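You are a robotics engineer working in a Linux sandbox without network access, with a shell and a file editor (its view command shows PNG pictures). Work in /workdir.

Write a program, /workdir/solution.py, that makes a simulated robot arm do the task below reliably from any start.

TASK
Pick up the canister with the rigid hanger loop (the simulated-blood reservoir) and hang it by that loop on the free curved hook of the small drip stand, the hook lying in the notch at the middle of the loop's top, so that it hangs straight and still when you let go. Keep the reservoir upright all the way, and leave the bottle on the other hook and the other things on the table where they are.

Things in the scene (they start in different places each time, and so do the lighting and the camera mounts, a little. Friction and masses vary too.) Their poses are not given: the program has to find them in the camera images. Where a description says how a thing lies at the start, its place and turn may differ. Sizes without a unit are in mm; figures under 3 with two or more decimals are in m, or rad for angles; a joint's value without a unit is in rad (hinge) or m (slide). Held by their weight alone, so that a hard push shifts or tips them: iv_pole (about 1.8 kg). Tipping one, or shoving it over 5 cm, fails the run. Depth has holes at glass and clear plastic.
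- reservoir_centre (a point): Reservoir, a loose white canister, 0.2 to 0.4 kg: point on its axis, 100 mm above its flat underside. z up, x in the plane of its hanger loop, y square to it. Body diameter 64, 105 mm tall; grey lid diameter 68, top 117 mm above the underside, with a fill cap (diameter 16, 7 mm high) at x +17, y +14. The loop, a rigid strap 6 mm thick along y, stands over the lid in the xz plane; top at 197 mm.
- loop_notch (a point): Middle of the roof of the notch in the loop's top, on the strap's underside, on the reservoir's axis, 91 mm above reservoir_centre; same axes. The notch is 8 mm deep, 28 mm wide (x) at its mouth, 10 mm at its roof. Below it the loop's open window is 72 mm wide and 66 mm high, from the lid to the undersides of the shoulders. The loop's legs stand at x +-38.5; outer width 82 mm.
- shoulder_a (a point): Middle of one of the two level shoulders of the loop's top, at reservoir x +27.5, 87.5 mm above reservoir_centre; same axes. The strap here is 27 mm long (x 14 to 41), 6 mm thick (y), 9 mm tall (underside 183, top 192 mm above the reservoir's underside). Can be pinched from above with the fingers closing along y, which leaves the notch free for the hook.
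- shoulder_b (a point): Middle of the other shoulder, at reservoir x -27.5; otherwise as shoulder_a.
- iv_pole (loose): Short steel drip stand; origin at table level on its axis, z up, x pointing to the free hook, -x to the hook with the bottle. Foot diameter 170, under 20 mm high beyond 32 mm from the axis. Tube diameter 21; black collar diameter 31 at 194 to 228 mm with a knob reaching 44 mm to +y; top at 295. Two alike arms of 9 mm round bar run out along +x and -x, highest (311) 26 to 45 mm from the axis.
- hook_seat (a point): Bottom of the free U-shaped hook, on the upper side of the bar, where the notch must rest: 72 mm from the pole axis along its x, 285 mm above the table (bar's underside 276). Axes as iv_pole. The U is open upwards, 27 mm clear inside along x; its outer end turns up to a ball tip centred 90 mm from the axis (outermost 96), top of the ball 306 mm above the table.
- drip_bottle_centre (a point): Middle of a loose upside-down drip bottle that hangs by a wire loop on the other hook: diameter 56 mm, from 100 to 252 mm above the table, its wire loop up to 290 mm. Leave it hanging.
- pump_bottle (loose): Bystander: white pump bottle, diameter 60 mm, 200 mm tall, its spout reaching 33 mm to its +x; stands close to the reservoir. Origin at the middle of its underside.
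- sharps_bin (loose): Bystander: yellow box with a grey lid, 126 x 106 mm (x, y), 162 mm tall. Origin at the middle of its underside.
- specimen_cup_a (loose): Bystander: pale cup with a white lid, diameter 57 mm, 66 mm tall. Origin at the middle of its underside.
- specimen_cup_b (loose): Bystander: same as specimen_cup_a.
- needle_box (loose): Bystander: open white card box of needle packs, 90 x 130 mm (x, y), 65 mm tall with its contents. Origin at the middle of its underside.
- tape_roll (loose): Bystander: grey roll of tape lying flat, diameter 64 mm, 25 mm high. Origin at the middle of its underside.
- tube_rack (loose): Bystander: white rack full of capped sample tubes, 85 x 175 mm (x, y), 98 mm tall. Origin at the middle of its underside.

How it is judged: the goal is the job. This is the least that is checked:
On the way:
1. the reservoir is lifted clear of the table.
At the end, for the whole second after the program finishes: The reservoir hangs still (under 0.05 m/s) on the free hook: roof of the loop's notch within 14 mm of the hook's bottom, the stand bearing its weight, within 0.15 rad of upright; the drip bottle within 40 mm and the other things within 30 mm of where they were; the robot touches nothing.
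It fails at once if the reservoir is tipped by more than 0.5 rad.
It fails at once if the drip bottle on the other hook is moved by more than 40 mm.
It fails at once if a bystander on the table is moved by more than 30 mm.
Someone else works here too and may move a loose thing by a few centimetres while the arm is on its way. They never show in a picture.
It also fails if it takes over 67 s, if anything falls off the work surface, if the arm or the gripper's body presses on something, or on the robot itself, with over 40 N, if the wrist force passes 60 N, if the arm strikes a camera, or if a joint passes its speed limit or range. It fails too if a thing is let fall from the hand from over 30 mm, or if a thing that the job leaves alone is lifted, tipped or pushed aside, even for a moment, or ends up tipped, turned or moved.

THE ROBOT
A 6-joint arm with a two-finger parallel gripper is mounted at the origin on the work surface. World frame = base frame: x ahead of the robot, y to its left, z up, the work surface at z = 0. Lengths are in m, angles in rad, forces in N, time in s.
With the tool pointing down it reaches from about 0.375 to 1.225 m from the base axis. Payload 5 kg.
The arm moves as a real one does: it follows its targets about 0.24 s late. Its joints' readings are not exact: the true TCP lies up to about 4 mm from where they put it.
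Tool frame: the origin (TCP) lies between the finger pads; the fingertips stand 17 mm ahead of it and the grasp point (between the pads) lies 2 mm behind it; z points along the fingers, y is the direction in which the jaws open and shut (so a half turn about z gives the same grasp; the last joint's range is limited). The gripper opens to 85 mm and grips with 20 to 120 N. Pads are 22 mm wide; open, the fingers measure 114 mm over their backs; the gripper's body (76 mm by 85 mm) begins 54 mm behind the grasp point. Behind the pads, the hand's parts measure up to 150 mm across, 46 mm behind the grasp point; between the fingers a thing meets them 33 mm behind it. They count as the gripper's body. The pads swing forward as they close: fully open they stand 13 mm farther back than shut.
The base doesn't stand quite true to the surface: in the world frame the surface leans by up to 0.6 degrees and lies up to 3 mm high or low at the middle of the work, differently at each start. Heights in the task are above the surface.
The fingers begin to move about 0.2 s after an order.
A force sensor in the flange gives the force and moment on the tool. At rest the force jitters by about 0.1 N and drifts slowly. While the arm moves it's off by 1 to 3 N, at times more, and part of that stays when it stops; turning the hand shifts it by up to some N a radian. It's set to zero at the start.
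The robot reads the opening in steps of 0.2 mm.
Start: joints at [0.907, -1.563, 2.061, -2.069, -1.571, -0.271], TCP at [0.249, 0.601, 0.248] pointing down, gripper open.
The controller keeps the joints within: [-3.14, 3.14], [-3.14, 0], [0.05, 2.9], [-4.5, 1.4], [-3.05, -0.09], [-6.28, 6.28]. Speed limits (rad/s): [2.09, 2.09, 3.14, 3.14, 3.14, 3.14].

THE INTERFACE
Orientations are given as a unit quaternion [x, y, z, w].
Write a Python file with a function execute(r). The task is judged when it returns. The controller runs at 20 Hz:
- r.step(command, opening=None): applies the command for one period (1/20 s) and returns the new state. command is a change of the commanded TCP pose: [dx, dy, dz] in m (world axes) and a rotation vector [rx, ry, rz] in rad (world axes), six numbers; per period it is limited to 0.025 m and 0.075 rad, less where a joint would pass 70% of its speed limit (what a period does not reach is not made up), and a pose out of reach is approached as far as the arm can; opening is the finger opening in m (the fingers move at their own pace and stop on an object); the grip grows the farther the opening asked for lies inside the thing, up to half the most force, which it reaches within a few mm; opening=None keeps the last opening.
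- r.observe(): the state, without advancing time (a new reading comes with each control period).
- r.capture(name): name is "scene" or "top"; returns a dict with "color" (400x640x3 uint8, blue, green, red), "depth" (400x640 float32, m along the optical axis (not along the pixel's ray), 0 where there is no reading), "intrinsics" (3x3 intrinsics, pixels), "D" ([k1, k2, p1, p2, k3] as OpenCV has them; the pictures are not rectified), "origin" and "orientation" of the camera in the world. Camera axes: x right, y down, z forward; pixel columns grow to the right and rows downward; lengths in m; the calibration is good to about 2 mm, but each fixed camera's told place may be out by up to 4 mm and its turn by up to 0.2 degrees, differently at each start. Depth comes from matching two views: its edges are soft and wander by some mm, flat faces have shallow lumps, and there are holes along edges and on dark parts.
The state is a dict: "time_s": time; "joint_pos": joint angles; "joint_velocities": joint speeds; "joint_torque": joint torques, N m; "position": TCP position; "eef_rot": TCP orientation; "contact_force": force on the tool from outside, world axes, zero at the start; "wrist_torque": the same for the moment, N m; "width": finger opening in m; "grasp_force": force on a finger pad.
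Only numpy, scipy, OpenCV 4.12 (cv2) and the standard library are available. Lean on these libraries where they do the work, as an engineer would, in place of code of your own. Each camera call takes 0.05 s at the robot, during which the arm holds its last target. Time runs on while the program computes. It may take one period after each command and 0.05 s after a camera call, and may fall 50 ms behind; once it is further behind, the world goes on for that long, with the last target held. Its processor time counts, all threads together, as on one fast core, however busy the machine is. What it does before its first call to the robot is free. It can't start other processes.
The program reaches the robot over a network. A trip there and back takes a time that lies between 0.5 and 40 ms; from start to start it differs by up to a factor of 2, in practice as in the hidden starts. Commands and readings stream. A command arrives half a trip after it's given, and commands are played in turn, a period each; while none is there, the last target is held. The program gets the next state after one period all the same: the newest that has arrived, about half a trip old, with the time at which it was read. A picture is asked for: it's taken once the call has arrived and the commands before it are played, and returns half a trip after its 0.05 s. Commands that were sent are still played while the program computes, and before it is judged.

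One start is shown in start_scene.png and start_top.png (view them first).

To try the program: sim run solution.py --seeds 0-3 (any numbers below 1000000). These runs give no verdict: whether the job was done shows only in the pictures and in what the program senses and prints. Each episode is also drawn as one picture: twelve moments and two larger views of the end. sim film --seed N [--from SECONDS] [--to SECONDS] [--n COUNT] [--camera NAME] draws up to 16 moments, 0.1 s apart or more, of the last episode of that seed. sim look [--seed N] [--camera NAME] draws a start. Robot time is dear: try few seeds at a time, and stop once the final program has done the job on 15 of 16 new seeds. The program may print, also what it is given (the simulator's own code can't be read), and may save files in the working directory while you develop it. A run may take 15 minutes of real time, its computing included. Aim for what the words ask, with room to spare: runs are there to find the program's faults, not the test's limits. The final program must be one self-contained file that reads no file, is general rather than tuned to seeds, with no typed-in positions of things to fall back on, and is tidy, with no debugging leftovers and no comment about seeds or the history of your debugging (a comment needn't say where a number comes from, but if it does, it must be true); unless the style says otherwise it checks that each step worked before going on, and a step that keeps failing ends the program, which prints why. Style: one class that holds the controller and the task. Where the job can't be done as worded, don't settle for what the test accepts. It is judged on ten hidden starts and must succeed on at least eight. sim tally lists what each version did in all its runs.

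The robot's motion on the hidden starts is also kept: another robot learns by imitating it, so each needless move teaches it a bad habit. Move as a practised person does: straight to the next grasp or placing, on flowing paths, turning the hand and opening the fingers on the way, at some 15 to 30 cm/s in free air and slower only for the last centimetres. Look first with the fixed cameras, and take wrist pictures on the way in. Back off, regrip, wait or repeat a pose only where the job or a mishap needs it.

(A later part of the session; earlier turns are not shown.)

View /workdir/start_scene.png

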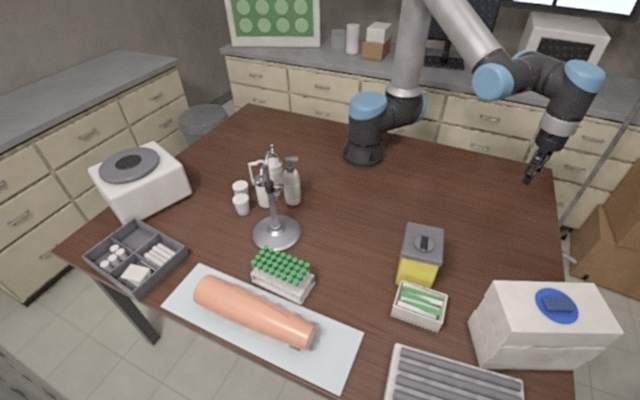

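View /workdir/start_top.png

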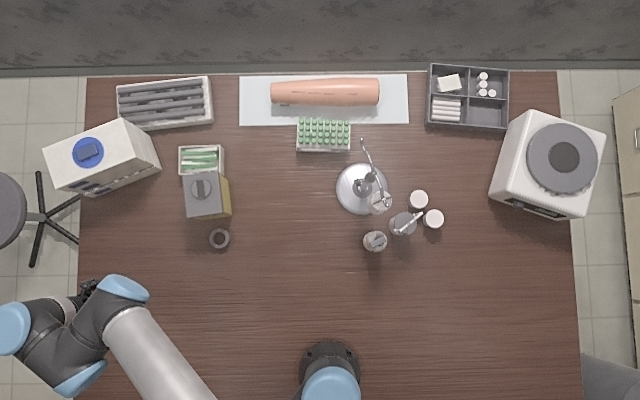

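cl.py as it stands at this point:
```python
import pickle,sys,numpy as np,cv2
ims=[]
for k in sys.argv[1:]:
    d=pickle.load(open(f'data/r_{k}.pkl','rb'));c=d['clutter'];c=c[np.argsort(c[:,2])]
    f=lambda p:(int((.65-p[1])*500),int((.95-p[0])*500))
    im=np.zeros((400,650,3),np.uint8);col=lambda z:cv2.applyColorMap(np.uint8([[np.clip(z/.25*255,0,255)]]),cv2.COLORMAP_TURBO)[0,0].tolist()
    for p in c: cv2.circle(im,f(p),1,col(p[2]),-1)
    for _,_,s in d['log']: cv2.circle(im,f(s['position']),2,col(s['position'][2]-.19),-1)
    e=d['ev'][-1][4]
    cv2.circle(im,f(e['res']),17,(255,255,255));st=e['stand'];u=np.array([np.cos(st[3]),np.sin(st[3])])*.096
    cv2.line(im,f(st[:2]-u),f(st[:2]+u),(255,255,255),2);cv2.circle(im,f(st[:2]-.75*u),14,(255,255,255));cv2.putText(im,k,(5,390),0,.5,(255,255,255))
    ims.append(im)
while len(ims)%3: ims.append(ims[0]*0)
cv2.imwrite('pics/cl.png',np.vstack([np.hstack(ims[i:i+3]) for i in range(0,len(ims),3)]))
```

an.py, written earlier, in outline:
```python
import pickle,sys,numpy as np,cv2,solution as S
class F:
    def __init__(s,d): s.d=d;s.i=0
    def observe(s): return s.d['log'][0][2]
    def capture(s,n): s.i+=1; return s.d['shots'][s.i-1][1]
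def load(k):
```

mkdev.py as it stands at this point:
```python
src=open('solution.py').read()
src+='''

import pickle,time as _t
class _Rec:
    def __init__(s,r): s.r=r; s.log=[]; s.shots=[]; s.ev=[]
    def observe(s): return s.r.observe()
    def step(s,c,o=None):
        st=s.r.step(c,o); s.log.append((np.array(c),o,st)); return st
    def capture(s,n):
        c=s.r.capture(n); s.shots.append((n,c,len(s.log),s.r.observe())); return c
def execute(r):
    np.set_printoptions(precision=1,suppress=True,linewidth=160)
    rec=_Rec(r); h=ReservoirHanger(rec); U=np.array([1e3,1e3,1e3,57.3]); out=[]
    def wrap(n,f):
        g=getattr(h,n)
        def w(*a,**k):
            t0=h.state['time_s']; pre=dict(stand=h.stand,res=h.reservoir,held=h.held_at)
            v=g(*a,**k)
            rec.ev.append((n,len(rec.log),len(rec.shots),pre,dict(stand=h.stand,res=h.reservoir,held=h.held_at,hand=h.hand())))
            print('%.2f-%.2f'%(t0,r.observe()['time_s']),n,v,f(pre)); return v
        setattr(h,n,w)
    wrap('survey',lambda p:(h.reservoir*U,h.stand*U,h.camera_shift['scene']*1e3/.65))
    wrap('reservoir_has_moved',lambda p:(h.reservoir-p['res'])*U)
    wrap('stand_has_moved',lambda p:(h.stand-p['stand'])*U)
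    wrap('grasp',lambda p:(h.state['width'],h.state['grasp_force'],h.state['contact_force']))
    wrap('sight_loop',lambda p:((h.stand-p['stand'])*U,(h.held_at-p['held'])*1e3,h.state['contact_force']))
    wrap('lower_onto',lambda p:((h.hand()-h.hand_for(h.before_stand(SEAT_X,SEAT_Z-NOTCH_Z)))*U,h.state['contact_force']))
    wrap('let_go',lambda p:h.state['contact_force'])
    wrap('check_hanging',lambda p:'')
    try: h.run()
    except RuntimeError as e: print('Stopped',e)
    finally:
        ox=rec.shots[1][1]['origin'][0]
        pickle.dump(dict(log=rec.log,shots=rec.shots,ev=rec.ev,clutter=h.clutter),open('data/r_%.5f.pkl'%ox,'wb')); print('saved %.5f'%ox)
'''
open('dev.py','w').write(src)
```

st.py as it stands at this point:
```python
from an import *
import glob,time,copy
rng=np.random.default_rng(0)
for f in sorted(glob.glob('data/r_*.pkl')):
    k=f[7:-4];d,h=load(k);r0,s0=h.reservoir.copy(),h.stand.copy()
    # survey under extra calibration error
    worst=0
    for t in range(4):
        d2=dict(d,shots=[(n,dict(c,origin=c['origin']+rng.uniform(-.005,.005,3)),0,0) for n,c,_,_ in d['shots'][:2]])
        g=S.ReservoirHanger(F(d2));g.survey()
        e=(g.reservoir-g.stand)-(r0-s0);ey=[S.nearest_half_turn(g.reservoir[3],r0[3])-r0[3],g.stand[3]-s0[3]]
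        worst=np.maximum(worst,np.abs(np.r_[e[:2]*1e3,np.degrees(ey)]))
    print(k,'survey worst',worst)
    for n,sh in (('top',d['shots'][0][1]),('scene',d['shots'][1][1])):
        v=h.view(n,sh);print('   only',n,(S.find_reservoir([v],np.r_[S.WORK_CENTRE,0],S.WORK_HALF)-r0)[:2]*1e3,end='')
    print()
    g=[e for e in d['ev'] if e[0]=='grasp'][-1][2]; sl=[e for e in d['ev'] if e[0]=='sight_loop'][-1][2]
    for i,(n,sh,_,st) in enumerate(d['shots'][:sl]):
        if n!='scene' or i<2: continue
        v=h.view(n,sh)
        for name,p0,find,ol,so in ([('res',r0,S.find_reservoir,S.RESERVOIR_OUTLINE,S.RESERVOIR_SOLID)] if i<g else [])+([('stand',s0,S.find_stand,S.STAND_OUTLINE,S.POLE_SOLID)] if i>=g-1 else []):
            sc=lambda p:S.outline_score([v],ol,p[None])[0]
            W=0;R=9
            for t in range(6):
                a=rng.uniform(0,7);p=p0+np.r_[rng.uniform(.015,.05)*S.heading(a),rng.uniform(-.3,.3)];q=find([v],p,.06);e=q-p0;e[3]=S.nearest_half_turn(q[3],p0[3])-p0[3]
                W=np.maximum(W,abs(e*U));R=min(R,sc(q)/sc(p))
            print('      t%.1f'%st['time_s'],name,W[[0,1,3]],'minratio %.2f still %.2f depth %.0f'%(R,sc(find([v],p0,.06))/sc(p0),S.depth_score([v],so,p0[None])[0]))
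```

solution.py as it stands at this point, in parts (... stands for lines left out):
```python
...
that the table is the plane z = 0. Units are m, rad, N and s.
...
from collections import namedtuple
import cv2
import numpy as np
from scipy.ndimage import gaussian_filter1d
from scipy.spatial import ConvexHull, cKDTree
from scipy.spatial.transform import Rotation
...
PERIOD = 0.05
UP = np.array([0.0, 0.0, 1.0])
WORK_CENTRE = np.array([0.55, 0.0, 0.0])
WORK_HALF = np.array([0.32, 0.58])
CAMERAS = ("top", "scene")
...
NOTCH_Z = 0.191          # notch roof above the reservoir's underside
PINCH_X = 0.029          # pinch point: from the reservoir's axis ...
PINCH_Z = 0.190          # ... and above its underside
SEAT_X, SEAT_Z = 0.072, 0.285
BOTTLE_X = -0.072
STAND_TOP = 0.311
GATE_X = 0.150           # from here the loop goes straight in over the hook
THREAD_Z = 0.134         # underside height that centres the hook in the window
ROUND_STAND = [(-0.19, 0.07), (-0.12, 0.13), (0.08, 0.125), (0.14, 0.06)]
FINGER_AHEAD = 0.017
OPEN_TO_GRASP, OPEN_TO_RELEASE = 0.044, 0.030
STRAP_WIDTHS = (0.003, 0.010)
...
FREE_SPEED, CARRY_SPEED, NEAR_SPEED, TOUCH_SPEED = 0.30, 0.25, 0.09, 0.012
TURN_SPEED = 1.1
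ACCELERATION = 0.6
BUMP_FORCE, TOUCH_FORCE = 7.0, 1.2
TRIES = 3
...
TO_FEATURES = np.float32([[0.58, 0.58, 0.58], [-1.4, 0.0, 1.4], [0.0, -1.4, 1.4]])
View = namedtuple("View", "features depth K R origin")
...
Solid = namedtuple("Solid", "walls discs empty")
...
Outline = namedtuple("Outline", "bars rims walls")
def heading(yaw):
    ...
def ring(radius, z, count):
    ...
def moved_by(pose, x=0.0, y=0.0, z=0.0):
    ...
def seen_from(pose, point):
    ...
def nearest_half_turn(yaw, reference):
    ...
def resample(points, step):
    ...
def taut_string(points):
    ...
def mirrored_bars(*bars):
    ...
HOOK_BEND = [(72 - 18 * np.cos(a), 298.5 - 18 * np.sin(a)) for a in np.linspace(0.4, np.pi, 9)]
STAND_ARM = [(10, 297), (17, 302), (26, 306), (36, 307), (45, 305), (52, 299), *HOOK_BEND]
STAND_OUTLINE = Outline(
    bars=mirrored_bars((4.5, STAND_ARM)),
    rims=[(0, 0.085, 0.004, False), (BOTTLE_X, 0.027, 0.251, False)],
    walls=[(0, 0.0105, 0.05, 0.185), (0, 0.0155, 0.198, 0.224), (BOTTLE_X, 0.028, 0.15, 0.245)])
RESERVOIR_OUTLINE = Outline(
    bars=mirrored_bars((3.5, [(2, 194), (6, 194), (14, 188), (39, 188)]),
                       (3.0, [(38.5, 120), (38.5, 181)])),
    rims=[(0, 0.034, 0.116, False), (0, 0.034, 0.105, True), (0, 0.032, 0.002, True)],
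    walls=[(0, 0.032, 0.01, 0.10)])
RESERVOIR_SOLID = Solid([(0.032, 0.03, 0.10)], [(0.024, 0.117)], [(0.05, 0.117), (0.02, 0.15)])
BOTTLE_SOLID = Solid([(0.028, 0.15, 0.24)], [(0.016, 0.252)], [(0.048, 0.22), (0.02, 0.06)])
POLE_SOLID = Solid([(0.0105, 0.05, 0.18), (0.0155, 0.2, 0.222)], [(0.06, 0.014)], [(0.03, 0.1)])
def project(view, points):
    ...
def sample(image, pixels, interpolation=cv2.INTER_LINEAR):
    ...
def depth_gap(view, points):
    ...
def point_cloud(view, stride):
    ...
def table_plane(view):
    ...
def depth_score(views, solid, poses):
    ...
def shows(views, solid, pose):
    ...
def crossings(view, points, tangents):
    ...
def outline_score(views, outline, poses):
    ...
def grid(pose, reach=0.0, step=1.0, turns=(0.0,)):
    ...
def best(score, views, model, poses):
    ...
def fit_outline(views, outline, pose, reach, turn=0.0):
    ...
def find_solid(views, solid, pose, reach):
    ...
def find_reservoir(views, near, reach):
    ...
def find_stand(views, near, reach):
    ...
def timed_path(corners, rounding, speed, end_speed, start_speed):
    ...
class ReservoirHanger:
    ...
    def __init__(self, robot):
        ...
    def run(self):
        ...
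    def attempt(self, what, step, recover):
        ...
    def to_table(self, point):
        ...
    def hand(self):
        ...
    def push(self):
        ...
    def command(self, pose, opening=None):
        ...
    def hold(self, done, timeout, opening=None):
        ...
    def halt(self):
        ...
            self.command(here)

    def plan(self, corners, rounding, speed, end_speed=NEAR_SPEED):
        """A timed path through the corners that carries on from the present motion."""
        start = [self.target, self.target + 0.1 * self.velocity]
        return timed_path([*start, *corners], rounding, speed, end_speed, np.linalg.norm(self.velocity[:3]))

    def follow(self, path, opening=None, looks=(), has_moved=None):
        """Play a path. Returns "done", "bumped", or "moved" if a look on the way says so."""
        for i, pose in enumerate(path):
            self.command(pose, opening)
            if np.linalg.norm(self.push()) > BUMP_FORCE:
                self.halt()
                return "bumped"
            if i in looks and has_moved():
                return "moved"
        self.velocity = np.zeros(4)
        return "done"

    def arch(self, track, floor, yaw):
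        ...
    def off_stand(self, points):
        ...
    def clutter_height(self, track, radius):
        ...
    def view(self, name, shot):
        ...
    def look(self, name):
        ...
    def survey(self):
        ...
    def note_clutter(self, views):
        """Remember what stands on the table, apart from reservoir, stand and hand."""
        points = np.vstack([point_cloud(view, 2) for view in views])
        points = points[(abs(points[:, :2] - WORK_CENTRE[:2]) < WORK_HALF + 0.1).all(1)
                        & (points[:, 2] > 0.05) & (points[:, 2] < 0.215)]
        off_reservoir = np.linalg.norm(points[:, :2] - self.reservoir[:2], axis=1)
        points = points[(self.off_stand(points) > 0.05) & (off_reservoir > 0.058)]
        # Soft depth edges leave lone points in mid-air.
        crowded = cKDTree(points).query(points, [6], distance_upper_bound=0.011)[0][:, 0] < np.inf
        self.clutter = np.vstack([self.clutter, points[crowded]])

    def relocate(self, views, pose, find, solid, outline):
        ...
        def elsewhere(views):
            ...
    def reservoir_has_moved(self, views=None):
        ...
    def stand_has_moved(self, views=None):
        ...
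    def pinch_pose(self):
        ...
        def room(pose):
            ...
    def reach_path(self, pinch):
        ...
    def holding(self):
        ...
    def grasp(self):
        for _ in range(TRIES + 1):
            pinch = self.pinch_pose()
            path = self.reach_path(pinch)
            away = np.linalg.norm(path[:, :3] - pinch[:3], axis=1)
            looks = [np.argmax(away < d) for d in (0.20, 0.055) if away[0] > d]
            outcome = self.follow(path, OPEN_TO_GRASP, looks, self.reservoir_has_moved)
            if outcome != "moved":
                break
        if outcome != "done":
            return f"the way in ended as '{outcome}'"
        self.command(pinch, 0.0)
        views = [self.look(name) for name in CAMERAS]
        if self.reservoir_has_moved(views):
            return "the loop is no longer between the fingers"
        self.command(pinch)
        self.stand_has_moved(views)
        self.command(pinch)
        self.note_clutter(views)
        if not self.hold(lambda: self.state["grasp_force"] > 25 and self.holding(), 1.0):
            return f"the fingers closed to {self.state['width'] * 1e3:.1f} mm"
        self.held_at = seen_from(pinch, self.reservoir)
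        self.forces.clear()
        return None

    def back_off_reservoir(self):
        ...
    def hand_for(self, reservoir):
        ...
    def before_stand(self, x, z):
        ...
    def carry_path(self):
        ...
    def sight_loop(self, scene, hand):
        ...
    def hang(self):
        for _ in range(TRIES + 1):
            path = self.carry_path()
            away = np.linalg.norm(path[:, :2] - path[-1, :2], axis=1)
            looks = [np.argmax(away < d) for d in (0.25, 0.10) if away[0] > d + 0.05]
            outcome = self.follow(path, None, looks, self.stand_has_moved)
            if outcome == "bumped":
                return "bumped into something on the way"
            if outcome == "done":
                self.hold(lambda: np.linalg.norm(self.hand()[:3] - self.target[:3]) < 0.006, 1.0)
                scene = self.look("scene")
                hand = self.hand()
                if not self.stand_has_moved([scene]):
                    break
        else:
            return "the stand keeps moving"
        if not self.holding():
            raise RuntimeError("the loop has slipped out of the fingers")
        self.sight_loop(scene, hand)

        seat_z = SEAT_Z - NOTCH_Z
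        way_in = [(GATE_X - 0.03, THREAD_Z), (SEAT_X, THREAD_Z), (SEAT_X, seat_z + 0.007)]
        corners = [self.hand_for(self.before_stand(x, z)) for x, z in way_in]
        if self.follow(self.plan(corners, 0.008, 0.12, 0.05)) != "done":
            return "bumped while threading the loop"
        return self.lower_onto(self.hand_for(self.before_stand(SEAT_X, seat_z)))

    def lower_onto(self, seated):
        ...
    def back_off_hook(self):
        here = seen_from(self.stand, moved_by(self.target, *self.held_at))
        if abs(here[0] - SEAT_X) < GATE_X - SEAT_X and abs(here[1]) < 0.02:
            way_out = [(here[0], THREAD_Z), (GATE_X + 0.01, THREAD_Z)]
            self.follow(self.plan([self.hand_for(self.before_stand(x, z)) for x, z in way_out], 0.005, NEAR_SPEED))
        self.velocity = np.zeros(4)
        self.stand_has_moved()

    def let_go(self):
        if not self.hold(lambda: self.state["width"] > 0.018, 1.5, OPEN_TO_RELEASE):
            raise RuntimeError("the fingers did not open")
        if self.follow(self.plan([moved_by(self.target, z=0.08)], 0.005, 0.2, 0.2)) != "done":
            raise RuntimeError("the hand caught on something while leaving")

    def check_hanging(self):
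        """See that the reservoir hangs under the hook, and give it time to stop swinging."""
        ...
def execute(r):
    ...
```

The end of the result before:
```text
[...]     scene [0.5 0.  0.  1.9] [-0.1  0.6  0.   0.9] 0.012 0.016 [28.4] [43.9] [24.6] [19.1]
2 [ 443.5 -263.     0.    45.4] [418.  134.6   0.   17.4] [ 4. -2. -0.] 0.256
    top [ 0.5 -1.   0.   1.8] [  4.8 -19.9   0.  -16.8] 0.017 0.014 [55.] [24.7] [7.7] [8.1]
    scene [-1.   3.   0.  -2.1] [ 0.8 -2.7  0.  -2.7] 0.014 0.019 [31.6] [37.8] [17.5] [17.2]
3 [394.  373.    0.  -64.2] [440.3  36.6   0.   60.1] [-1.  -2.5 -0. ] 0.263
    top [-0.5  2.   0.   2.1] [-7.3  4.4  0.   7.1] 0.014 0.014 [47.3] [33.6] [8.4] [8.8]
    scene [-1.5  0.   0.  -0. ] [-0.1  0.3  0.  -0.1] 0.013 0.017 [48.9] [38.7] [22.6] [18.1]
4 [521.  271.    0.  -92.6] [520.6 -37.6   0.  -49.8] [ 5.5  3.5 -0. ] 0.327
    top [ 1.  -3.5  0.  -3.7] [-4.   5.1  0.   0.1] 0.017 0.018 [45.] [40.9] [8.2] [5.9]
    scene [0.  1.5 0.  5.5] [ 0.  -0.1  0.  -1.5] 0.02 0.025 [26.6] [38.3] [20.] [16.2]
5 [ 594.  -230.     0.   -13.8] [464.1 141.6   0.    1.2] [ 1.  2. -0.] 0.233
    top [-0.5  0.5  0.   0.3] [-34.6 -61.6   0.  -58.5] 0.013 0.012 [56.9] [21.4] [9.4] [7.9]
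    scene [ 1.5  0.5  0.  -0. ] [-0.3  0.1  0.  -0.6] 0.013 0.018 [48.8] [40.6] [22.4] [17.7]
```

```bash
cd /workdir; python3 mkdev.py; python3 - <<'E'
d=open('dev.py').read()
T='''
    def after(n,f):
        g=getattr(h,n)
        def w(*a,**k):
            v=g(*a,**k); f(); return v
        setattr(h,n,w)
    def skip(n,count):
        g=getattr(h,n); c=[count]
        def w(*a,**k):
            c[0]-=1
            return False if c[0]>=0 else g(*a,**k)
        setattr(h,n,w)
    def both():
        h.reservoir=h.reservoir+[%s]; h.stand=h.stand+[%s]
    after('survey',both); skip('reservoir_has_moved',%d); skip('stand_has_moved',%d)
    def aim(): h.stand=moved_by(h.stand,%s)
    after('sight_loop',aim)
    try: h.run()'''
for n,a in dict(A=('.03,.02,0,.25','-.02,.025,0,0',0,1,'0,.008'),B=('-.025,.025,0,0','.025,.02,0,.1',1,2,'.007,0'),C=('.0,.028,0,0','0,0,0,0',2,0,'0,-.008')).items():
    open(f'dev{n}.py','w').write(d.replace('\n    try: h.run()',T%a))
E
(sim run devA.py --seeds 9; sim run devB.py --seeds 10; sim run devC.py --seeds 11) | tee run.txt; python3 an.py $(grep saved run.txt | awk '{print $2}'); python3 cl.py $(grep saved run.txt | awk '{print $2}')
```

View /workdir/pics/an.png

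View /workdir/pics/cl.png

```text
seed 9: ran (12.3 s, 0.28 s of it while the program computed)
  peaks (forces smoothed over 0.04 s; joint_speed as a share of its limit): {'wrist_N': 4.93, 'joint_speed': 0.45}
  printed:
    0.00-0.33 survey None (array([514. , 257.5,   0. , -57.6]), array([584.7,  -3.1,   0. , -22.9]), array([ 5.5, -2. , -0. ]))
    The reservoir has been moved.
    1.52-1.63 reservoir_has_moved True [-29.5 -20.5   0.  -13.8]
    2.38-2.43 reservoir_has_moved False [0. 0. 0. 0.]
    3.08-3.18 reservoir_has_moved False [0. 0. 0. 0.]
    0.00-3.53 grasp None (0.004248, 61.77939267101465, array([-0.8,  2.5, -2.9]))
    The stand has been moved.
    4.48-4.58 stand_has_moved True [ 19.9 -25.4   0.    0.3]
    5.38-5.54 stand_has_moved False [0. 0. 0. 0.]
    6.34-6.39 stand_has_moved False [0. 0. 0. 0.]
    6.34-6.39 sight_loop None (array([-1.,  0.,  0.,  0.]), array([3.2, 1.3, 0. ]), array([-0.6, -0.5, -3.7]))
    7.79-9.44 lower_onto None (array([-2.2, -3.1,  0.1, -0. ]), array([-1.9, -2.1,  1.9]))
    9.44-10.49 let_go None [-0.7  0.1 -0.3]
    The reservoir hangs on the hook.
    10.49-11.00 check_hanging None 
    saved 1.18391
seed 9 drawn, picture: /workdir/pics/film_16_9.png
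1 run
seed 10: ran (12.77 s, 0.24 s of it while the program computed)
  peaks (forces smoothed over 0.04 s; joint_speed as a share of its limit): {'wrist_N': 4.61, 'joint_speed': 0.25}
  printed:
    0.00-0.30 survey None (array([499.5, 354. ,   0. ,  27.5]), array([526.2,  10.2,   0. , -70.6]), array([ 2.5, -2. , -0. ]))
    The reservoir has been moved.
    1.70-1.80 reservoir_has_moved True [ 23.  -26.5   0.   -1.9]
    2.15-2.20 reservoir_has_moved False [0. 0. 0. 0.]
    2.85-2.96 reservoir_has_moved False [0. 0. 0. 0.]
    0.00-3.31 grasp None (0.004425, 63.25735688209534, array([-1. ,  1. ,  2.6]))
    The stand has been moved.
    5.81-5.92 stand_has_moved True [-24.5 -19.7   0.   -5.7]
    6.87-6.92 stand_has_moved False [0. 0. 0. 0.]
    6.87-6.92 sight_loop None (array([0., 0., 0., 0.]), array([2. , 4.1, 0. ]), array([-0.2,  0.8, -3.4]))
    8.27-9.87 lower_onto None (array([-2.3,  4.5,  0.7,  0. ]), array([-1. ,  2.1,  2.8]))
    9.87-10.92 let_go None [0.5 1.4 0.2]
    The reservoir hangs on the hook.
    10.92-11.43 check_hanging None 
    saved 1.17848
seed 10 drawn, picture: /workdir/pics/film_17_10.png
1 run
seed 11: stopped at 2.68 s: the force at the wrist passed 60 N (2.68 s, 0.24 s of it while the program computed)
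  peaks (forces smoothed over 0.04 s; joint_speed as a share of its limit): {'wrist_N': 60.7, 'joint_speed': 0.26}
  printed:
    0.00-0.34 survey None (array([438.5, 266. ,   0. ,   9.5]), array([476.2,  44.3,   0. , -90.7]), array([-1.5,  2. , -0. ]))
    saved 1.16138
seed 11 drawn, picture: /workdir/pics/film_18_11.png
1 run
1.18391 4 [-0.7  3.   1.7 16.1] [-0.8  0.7  1.7 18.7] [-0.6  1.4  1.7 14.1] [-1.   2.3  1.7 20.3] stand [1.5 0.  0.  0. ]
1.17848 4 [ 2.2 -1.3  4.6 20.4] [ 1.2 -1.   2.3 18. ] [ 1.3  2.2 -0.6 20.5] [ 2.6  1.2 -0.6 20.8] stand [ 0.   0.   0.  -0.9]
Traceback (most recent call last):
  File "/workdir/an.py", line 21, in <module>
    e=[e for e in d['ev'] if e[0]=='sight_loop'][-1]
      ~~~~~~~~~~~~~~~~~~~~~~~~~~~~~~~~~~~~~~~~~~^^^^
IndexError: list index out of range
```

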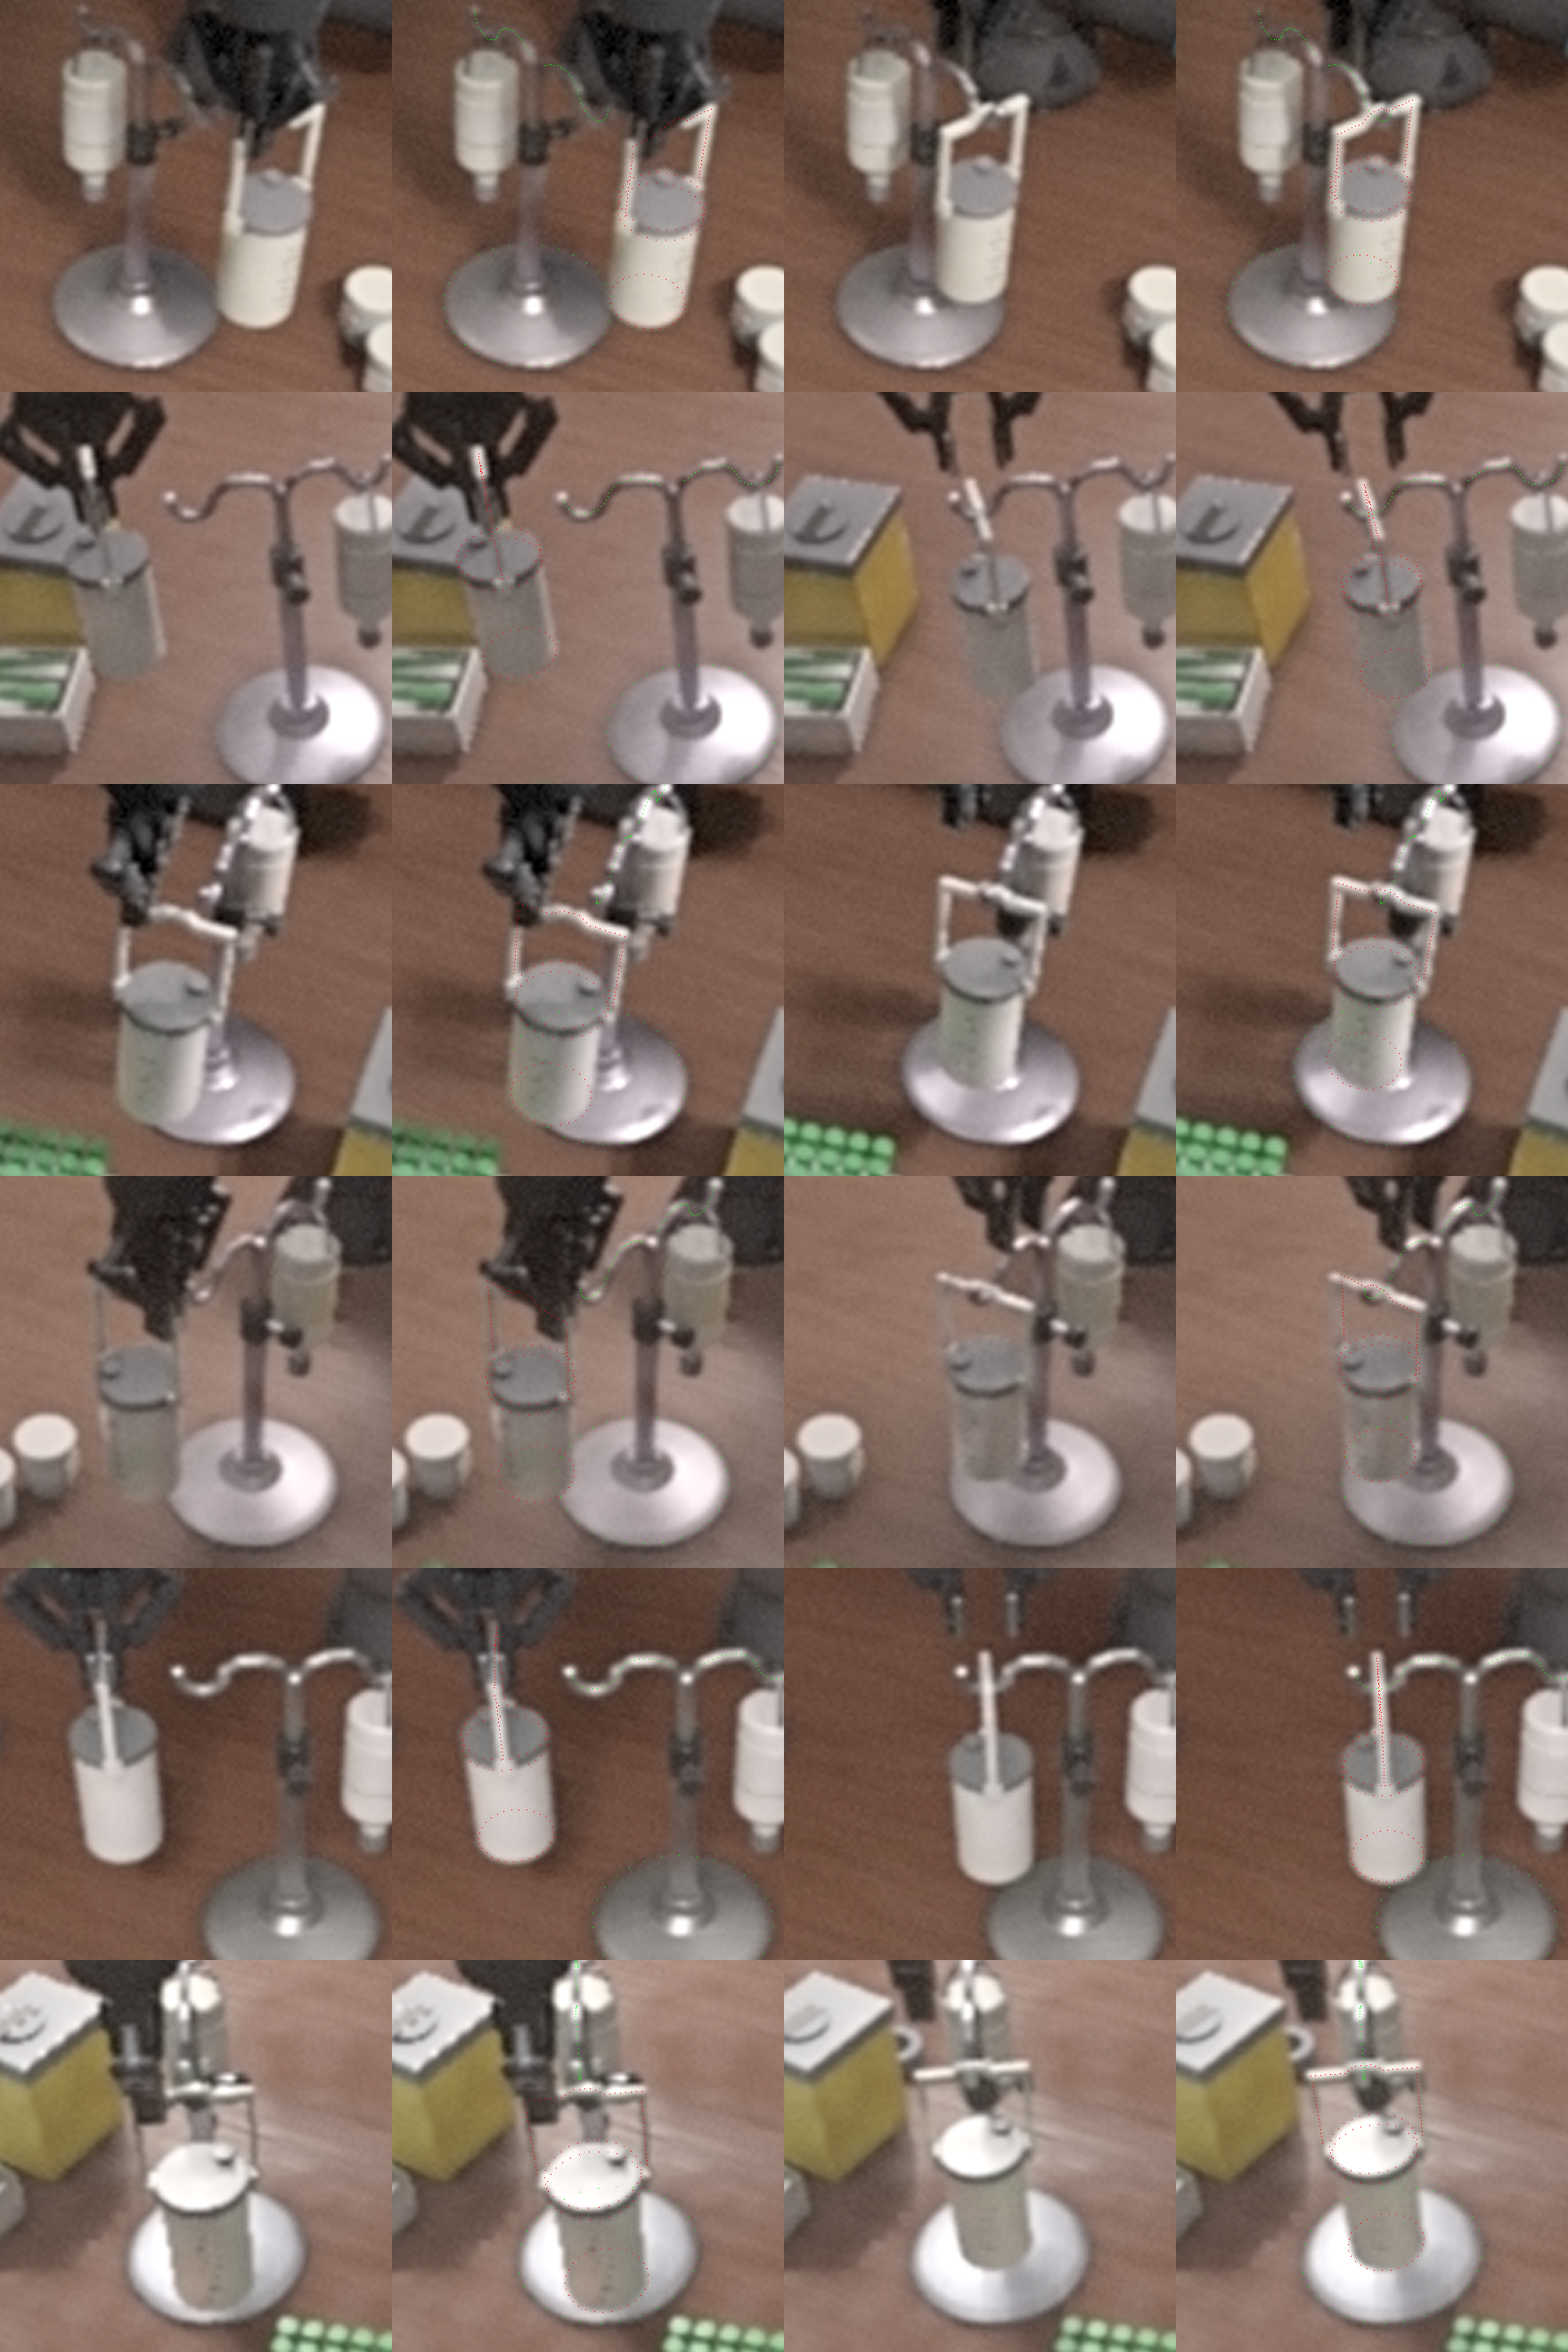

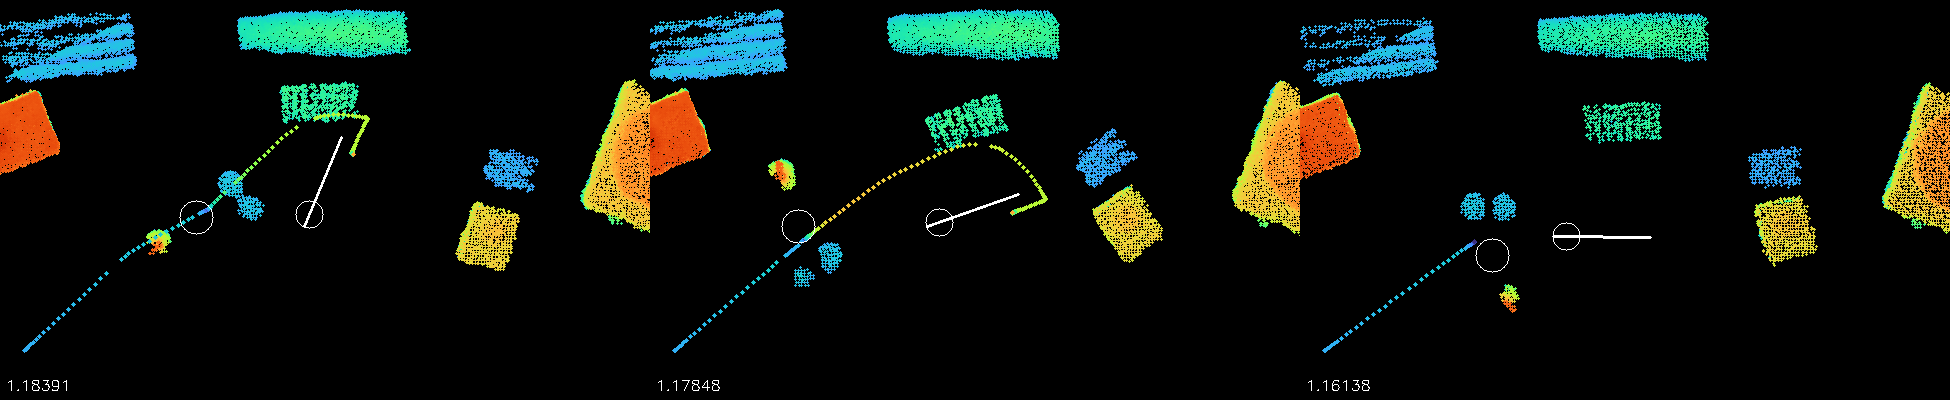

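```bash
cd /workdir; python3 - <<'E'
s=open('solution.py').read()
def rep(a,b):
    global s
    assert s.count(a)==1,a
    s=s.replace(a,b)
rep("[6], distance_upper_bound=0.011","[5], distance_upper_bound=0.014")
rep('''            away = np.linalg.norm(path[:, :3] - pinch[:3], axis=1)
            looks = [np.argmax(away < d) for d in (0.20, 0.055) if away[0] > d]
            outcome = self.follow(path, OPEN_TO_GRASP, looks, self.reservoir_has_moved)
''','''            outcome = self.follow(path, OPEN_TO_GRASP, REACH_LOOKS, self.reservoir_has_moved)
''')
rep('''            path = self.reach_path(pinch)
            outcome = self.follow(path,''','''            outcome = self.follow(self.reach_path(pinch),''')
rep('''            path = self.carry_path()
            away = np.linalg.norm(path[:, :2] - path[-1, :2], axis=1)
            looks = [np.argmax(away < d) for d in (0.25, 0.10) if away[0] > d + 0.05]
            outcome = self.follow(path, None, looks, self.stand_has_moved)
''','''            outcome = self.follow(self.carry_path(), None, CARRY_LOOKS, self.stand_has_moved)
''')
rep('''opening=None, looks=(), has_moved=None):
        """Play a path. Returns "done", "bumped", or "moved" if a look on the way says so."""
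''','''opening=None, looks_at=(), has_moved=None):
        """Play a path, looking at the given distances from its end.

        Returns "done", "bumped", or "moved" if a look shows that the goal has moved.
        """
        away = np.linalg.norm(path[:, :3] - path[-1, :3], axis=1)
        looks = [np.flatnonzero(away > d)[-1] for d in looks_at if away.max() > 1.3 * d]
''')
rep('''has_moved():
                return "moved"
''','''has_moved():
                self.velocity[2] = max(self.velocity[2], 0)
                return "moved"
''')
rep("TRIES = 3\n","REACH_LOOKS, CARRY_LOOKS = (0.16, 0.036), (0.26, 0.11)\nTRIES = 3\n")
open('solution.py','w').write(s)
E
cat > cl2.py <<'E'
from an import *
import glob
ims=[]
for f in sorted(glob.glob('data/r_*.pkl')):
    k=f[7:-4];d,h=load(k)
    g=[e for e in d['ev'] if e[0]=='grasp']
    if not g: continue
    g=g[-1][2]; h.note_clutter([h.view(n,c) for n,c,_,_ in d['shots'][g-2:g]])
    p=h.pinch_pose();h.target=p;h.held_at=S.seen_from(p,h.reservoir);path=h.carry_path()
    c=h.clutter;c=c[np.argsort(c[:,2])]
    f=lambda p:(int((.55-p[1])*500),int((.85-p[0])*500))
    im=np.zeros((300,550,3),np.uint8);col=lambda z:cv2.applyColorMap(np.uint8([[np.clip(z/.25*255,0,255)]]),cv2.COLORMAP_TURBO)[0,0].tolist()
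    for p in c: cv2.circle(im,f(p),1,col(p[2]),-1)
    for p in path: q=S.moved_by(p,*h.held_at);cv2.circle(im,f(q),2,col(q[2]),-1)
    cv2.circle(im,f(h.reservoir),17,(255,255,255));st=h.stand;u=np.array([np.cos(st[3]),np.sin(st[3])])*.096
    cv2.line(im,f(st[:2]-u),f(st[:2]+u),(255,255,255),2);cv2.circle(im,f(st[:2]-.75*u),14,(255,255,255));cv2.putText(im,k+' %.0f'%(path[:,2].max()*1e3-190),(5,290),0,.5,(255,255,255))
    ims.append(im)
while len(ims)%3: ims.append(ims[0]*0)
cv2.imwrite('pics/cl.png',np.vstack([np.hstack(ims[i:i+3]) for i in range(0,len(ims),3)]))
E
python3 cl2.py
```

View /workdir/pics/cl.png

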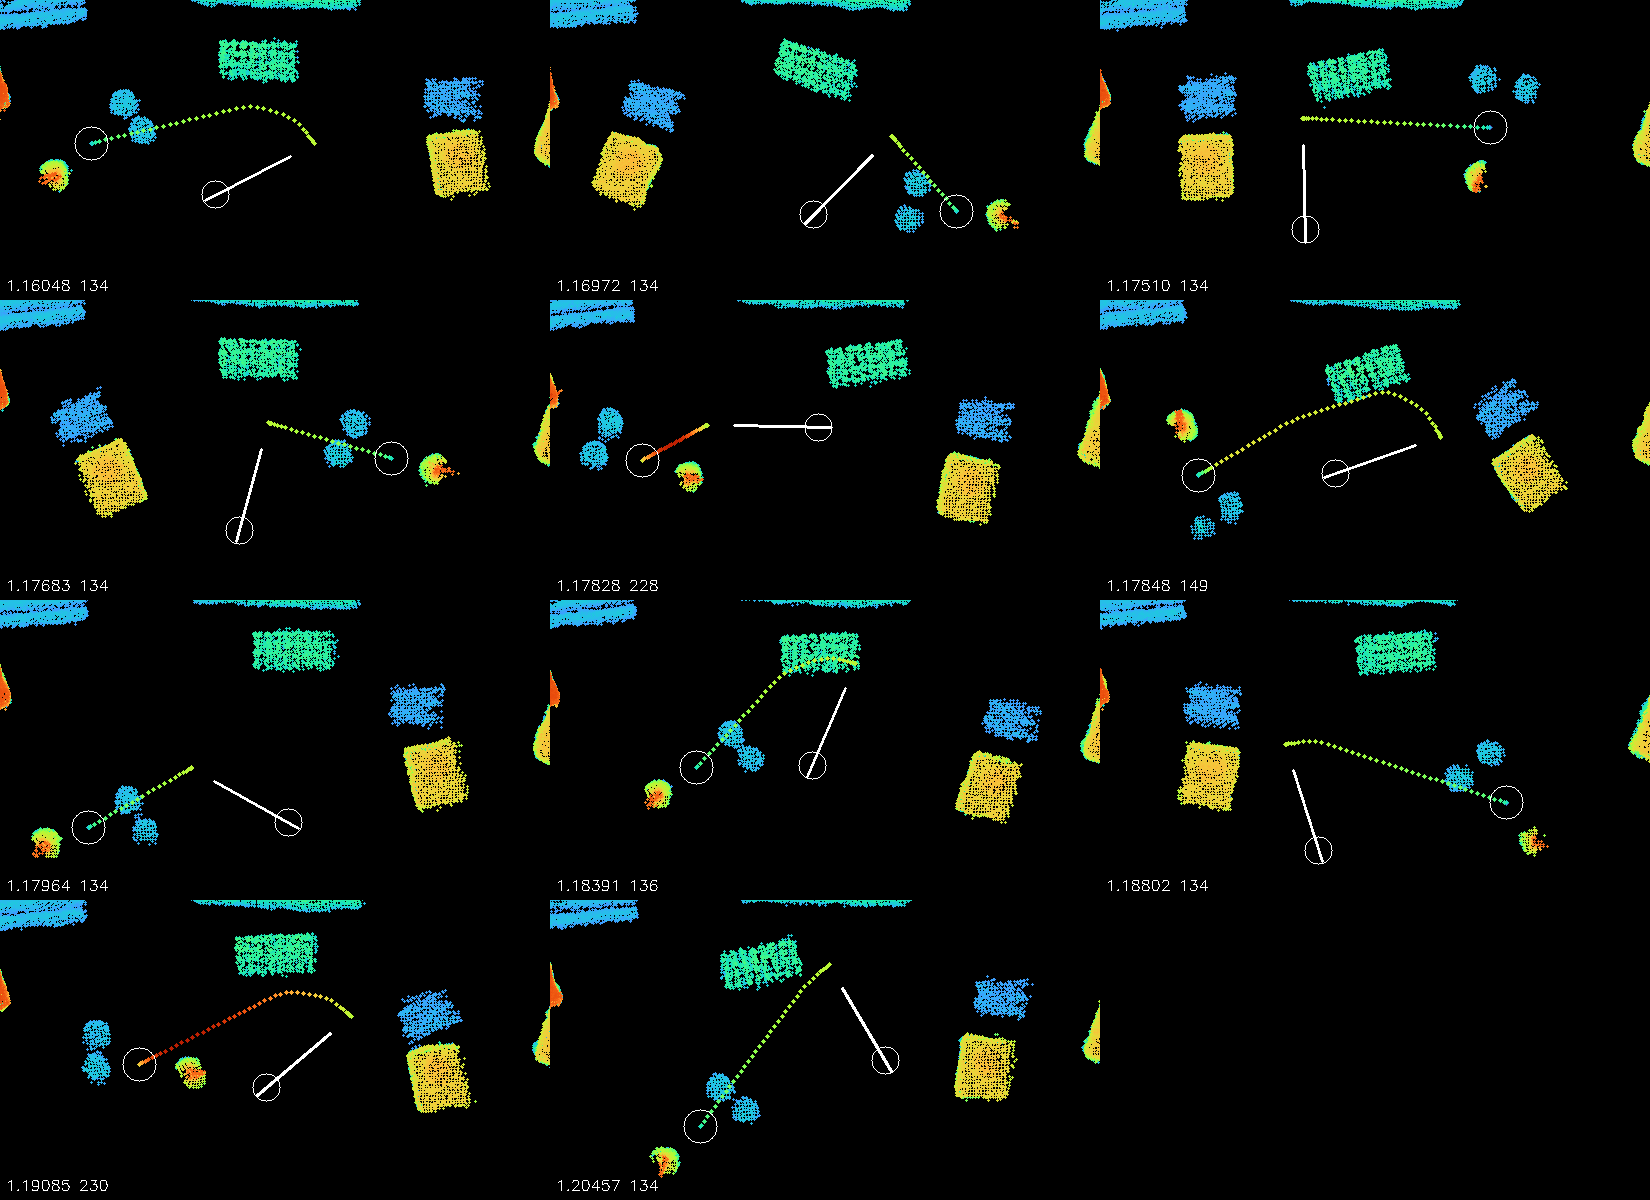

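```bash
cd /workdir; python3 - <<'E'
s=open('solution.py').read()
def rep(a,b):
    global s
    assert s.count(a)==1,a
    s=s.replace(a,b)
rep('''        if not self.holding():
            raise RuntimeError("the loop has slipped out of the fingers")
''','')
rep('''            self.command(pose, opening)
''','''            self.command(pose, opening)
            if self.held_at is not None and not self.holding():
                raise RuntimeError("the loop has slipped out of the fingers")
''')
rep('''    def let_go(self):
''','''    def let_go(self):
        self.held_at = None
''')
open('solution.py','w').write(s)
E
python3 mkdev.py; python3 - <<'E'
d=open('dev.py').read()
T='''
    def after(n,f):
        g=getattr(h,n)
        def w(*a,**k):
            v=g(*a,**k); f(); return v
        setattr(h,n,w)
    def skip(n,count):
        g=getattr(h,n); c=[count]
        def w(*a,**k):
            c[0]-=1
            return False if c[0]>=0 else g(*a,**k)
        setattr(h,n,w)
    def both(): h.reservoir=moved_by(h.reservoir,%s)
    after('survey',both); skip('reservoir_has_moved',%d)
    once=[1]
    def aim():
        if once: once.pop(); %s
    after('sight_loop',aim)
    try: h.run()'''
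for n,a in dict(A=('0,.028',1,'pass'),B=('.03,0',2,'h.held_at=h.held_at+[np.sign(h.held_at[0])*.02,0,0]')).items():
    open(f'dev{n}.py','w').write(d.replace('\n    try: h.run()',T%a))
E
cat > clr.py <<'E'
from an import *
for k in sys.argv[1:]:
    d,h=load(k);e=[e for e in d['ev'] if e[0]=='grasp'][-1];sl=[e for e in d['ev'] if e[0]=='sight_loop'][-1];held=sl[4]['held'];c=d['clutter'];h.stand=sl[4]['stand']
    out=[];st=[];P=[];T=[]
    for i,(_,_,s) in enumerate(d['log']):
        h.state=s;hand=h.hand();h.target=hand;P.append(hand[:3]);T.append(s['time_s'])
        if e[1]<=i<sl[1]:
            q=S.moved_by(hand,*held)
            out.append(np.hypot(np.maximum(np.linalg.norm(c[:,:2]-q[:2],axis=1)-.034,0),np.maximum(q[2]-c[:,2],0)).min());st.append(h.off_stand(q[None])[0])
    out=np.array(out);v=np.linalg.norm(np.diff(P,axis=0),axis=1)/np.diff(T)
    print(k,'clear start %.0f min %.0f stand %.0f'%(out[0]*1e3,out.min()*1e3,min(st)*1e3),'speed',(v[::4]*100).round().astype(int).tolist())
E
(sim run devA.py --seeds 11; sim run devB.py --seeds 12) | tee run.txt; python3 an.py $(grep saved run.txt | awk '{print $2}'); python3 clr.py $(grep saved run.txt | awk '{print $2}') 1.18391 1.17848
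```

```text
seed 11: ran (12.41 s, 0.14 s of it while the program computed)
  peaks (forces smoothed over 0.04 s; joint_speed as a share of its limit): {'wrist_N': 8.52, 'joint_speed': 0.31}
  printed:
    0.00-0.24 survey None (array([438.5, 266. ,   0. ,   9.5]), array([476.2,  44.3,   0. , -90.7]), array([-1.5,  2. , -0. ]))
    The reservoir has been moved.
    1.94-2.05 reservoir_has_moved True [  4.5 -28.    0.    0.3]
    2.60-2.65 reservoir_has_moved False [0. 0. 0. 0.]
    3.20-3.30 reservoir_has_moved False [0. 0. 0. 0.]
    3.35-3.35 stand_has_moved False [0. 0. 0. 0.]
    0.00-3.65 grasp None (0.004248, 61.652746445615776, array([-1.1, -0.2,  4.2]))
    5.40-5.45 stand_has_moved False [0. 0. 0. 0.]
    6.20-6.25 stand_has_moved False [0. 0. 0. 0.]
    7.15-7.21 stand_has_moved False [0. 0. 0. 0.]
    7.15-7.21 sight_loop None (array([2. , 0.5, 0. , 0. ]), array([5.5, 2.6, 0. ]), array([-1.1,  1.1, -2. ]))
    8.61-9.56 lower_onto None (array([ 0.2, -0.1, -0.3,  0. ]), array([-3.3,  2.5,  7.6]))
    9.56-10.61 let_go None [-1.2  1.5  0.5]
    The reservoir hangs on the hook.
    10.61-11.11 check_hanging None 
    saved 1.16138
seed 11 drawn, picture: /workdir/pics/film_19_11.png
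1 run
seed 12: ran (14.5 s, 0.28 s of it while the program computed)
  peaks (forces smoothed over 0.04 s; joint_speed as a share of its limit): {'wrist_N': 7.24, 'joint_speed': 0.42}
  printed:
    0.00-0.30 survey None (array([558. , 345.5,   0. ,  23.1]), array([470.3, 140. ,   0. ,  13. ]), array([-2.,  1., -0.]))
    The reservoir has been moved.
    2.65-2.76 reservoir_has_moved True [-29.  -13.    0.    0.7]
    0.00-2.76 grasp the loop is no longer between the fingers (0.044073, 0.0, array([-0.7,  1.2, -0.1]))
    Failed to grasp the loop: the loop is no longer between the fingers
    4.71-4.76 reservoir_has_moved False [0. 0. 0. 0.]
    5.31-5.42 reservoir_has_moved False [0. 0. 0. 0.]
    5.47-5.47 stand_has_moved False [0. 0. 0. 0.]
    4.06-5.77 grasp None (0.004425, 64.48246191588623, array([-6.1,  1.8,  8.2]))
    6.92-6.97 stand_has_moved False [0. 0. 0. 0.]
    8.02-8.07 stand_has_moved False [0. 0. 0. 0.]
    8.02-8.07 sight_loop None (array([-0.5,  0. ,  0. ,  0. ]), array([ 4.5, -0.5, -0. ]), array([ 0. , -0.9, -3.4]))
    9.57-9.92 lower_onto the loop stopped 9 mm above its seat (array([0.2, 0. , 7.6, 0. ]), array([-1.7, -0.4,  7. ]))
    Failed to seat the loop on the hook: the loop stopped 9 mm above its seat
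    10.12-10.17 stand_has_moved False [0. 0. 0. 0.]
    The stand has been moved.
    11.77-11.88 stand_has_moved True [ 49.9 -32.8   0.  -25.8]
    13.07-13.12 stand_has_moved False [0. 0. 0. 0.]
    Stopped the reservoir is not seen hanging upright from the hand
    saved 1.17079
seed 12 drawn, picture: /workdir/pics/film_20_12.png
1 run
1.16138 4 [ 1.   0.   1.1 21.7] [ 1.   2.   1.1 18.7] [ 1.   1.5  1.1 20.5] [ 1.   0.   1.1 21.8] stand [-1.  0.  0.  0.]
1.16138 clear start 29 min 28 stand 73 speed [0, 6, 17, 26, 29, 30, 29, 25, 17, 4, 11, 7, 8, 9, 2, 0, 1, 8, 19, 24, 25, 24, 23, 24, 24, 20, 24, 25, 23, 21, 22, 15, 6, 1, 8, 11, 11, 6, 5, 5, 3, 2, 1, 1, 0, 0, 0, 4, 13, 15, 4]
1.17079 clear start 26 min 25 stand 79 speed [0, 6, 17, 26, 29, 30, 30, 27, 22, 14, 10, 9, 1, 6, 13, 11, 9, 4, 1, 4, 12, 11, 9, 8, 1, 0, 2, 11, 21, 17, 15, 15, 13, 14, 16, 13, 4, 3, 9, 11, 11, 7, 5, 5, 4, 1, 1, 1, 8, 19, 20, 15, 21, 16, 6, 2, 7, 13, 21, 17, 7]
1.18391 clear start 29 min 29 stand 77 speed [0, 6, 17, 26, 29, 30, 18, 25, 27, 22, 12, 10, 9, 2, 0, 1, 8, 19, 21, 22, 18, 23, 25, 25, 15, 20, 13, 4, 2, 9, 11, 10, 6, 5, 5, 3, 2, 0, 0, 1, 1, 1, 0, 0, 0, 2, 11, 16, 6, 1]
1.17848 clear start 31 min 30 stand 73 speed [0, 6, 17, 26, 29, 29, 25, 11, 13, 8, 9, 9, 2, 0, 1, 8, 19, 23, 24, 23, 24, 25, 25, 25, 25, 25, 21, 19, 23, 19, 9, 2, 6, 10, 10, 6, 5, 5, 3, 2, 0, 0, 1, 1, 1, 0, 0, 0, 2, 11, 16, 6, 1]
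Traceback (most recent call last):
  File "/workdir/an.py", line 27, in <module>
    lg=[e for e in d['ev'] if e[0]=='let_go'][-1]
       ~~~~~~~~~~~~~~~~~~~~~~~~~~~~~~~~~~~~~~^^^^
IndexError: list index out of range
```

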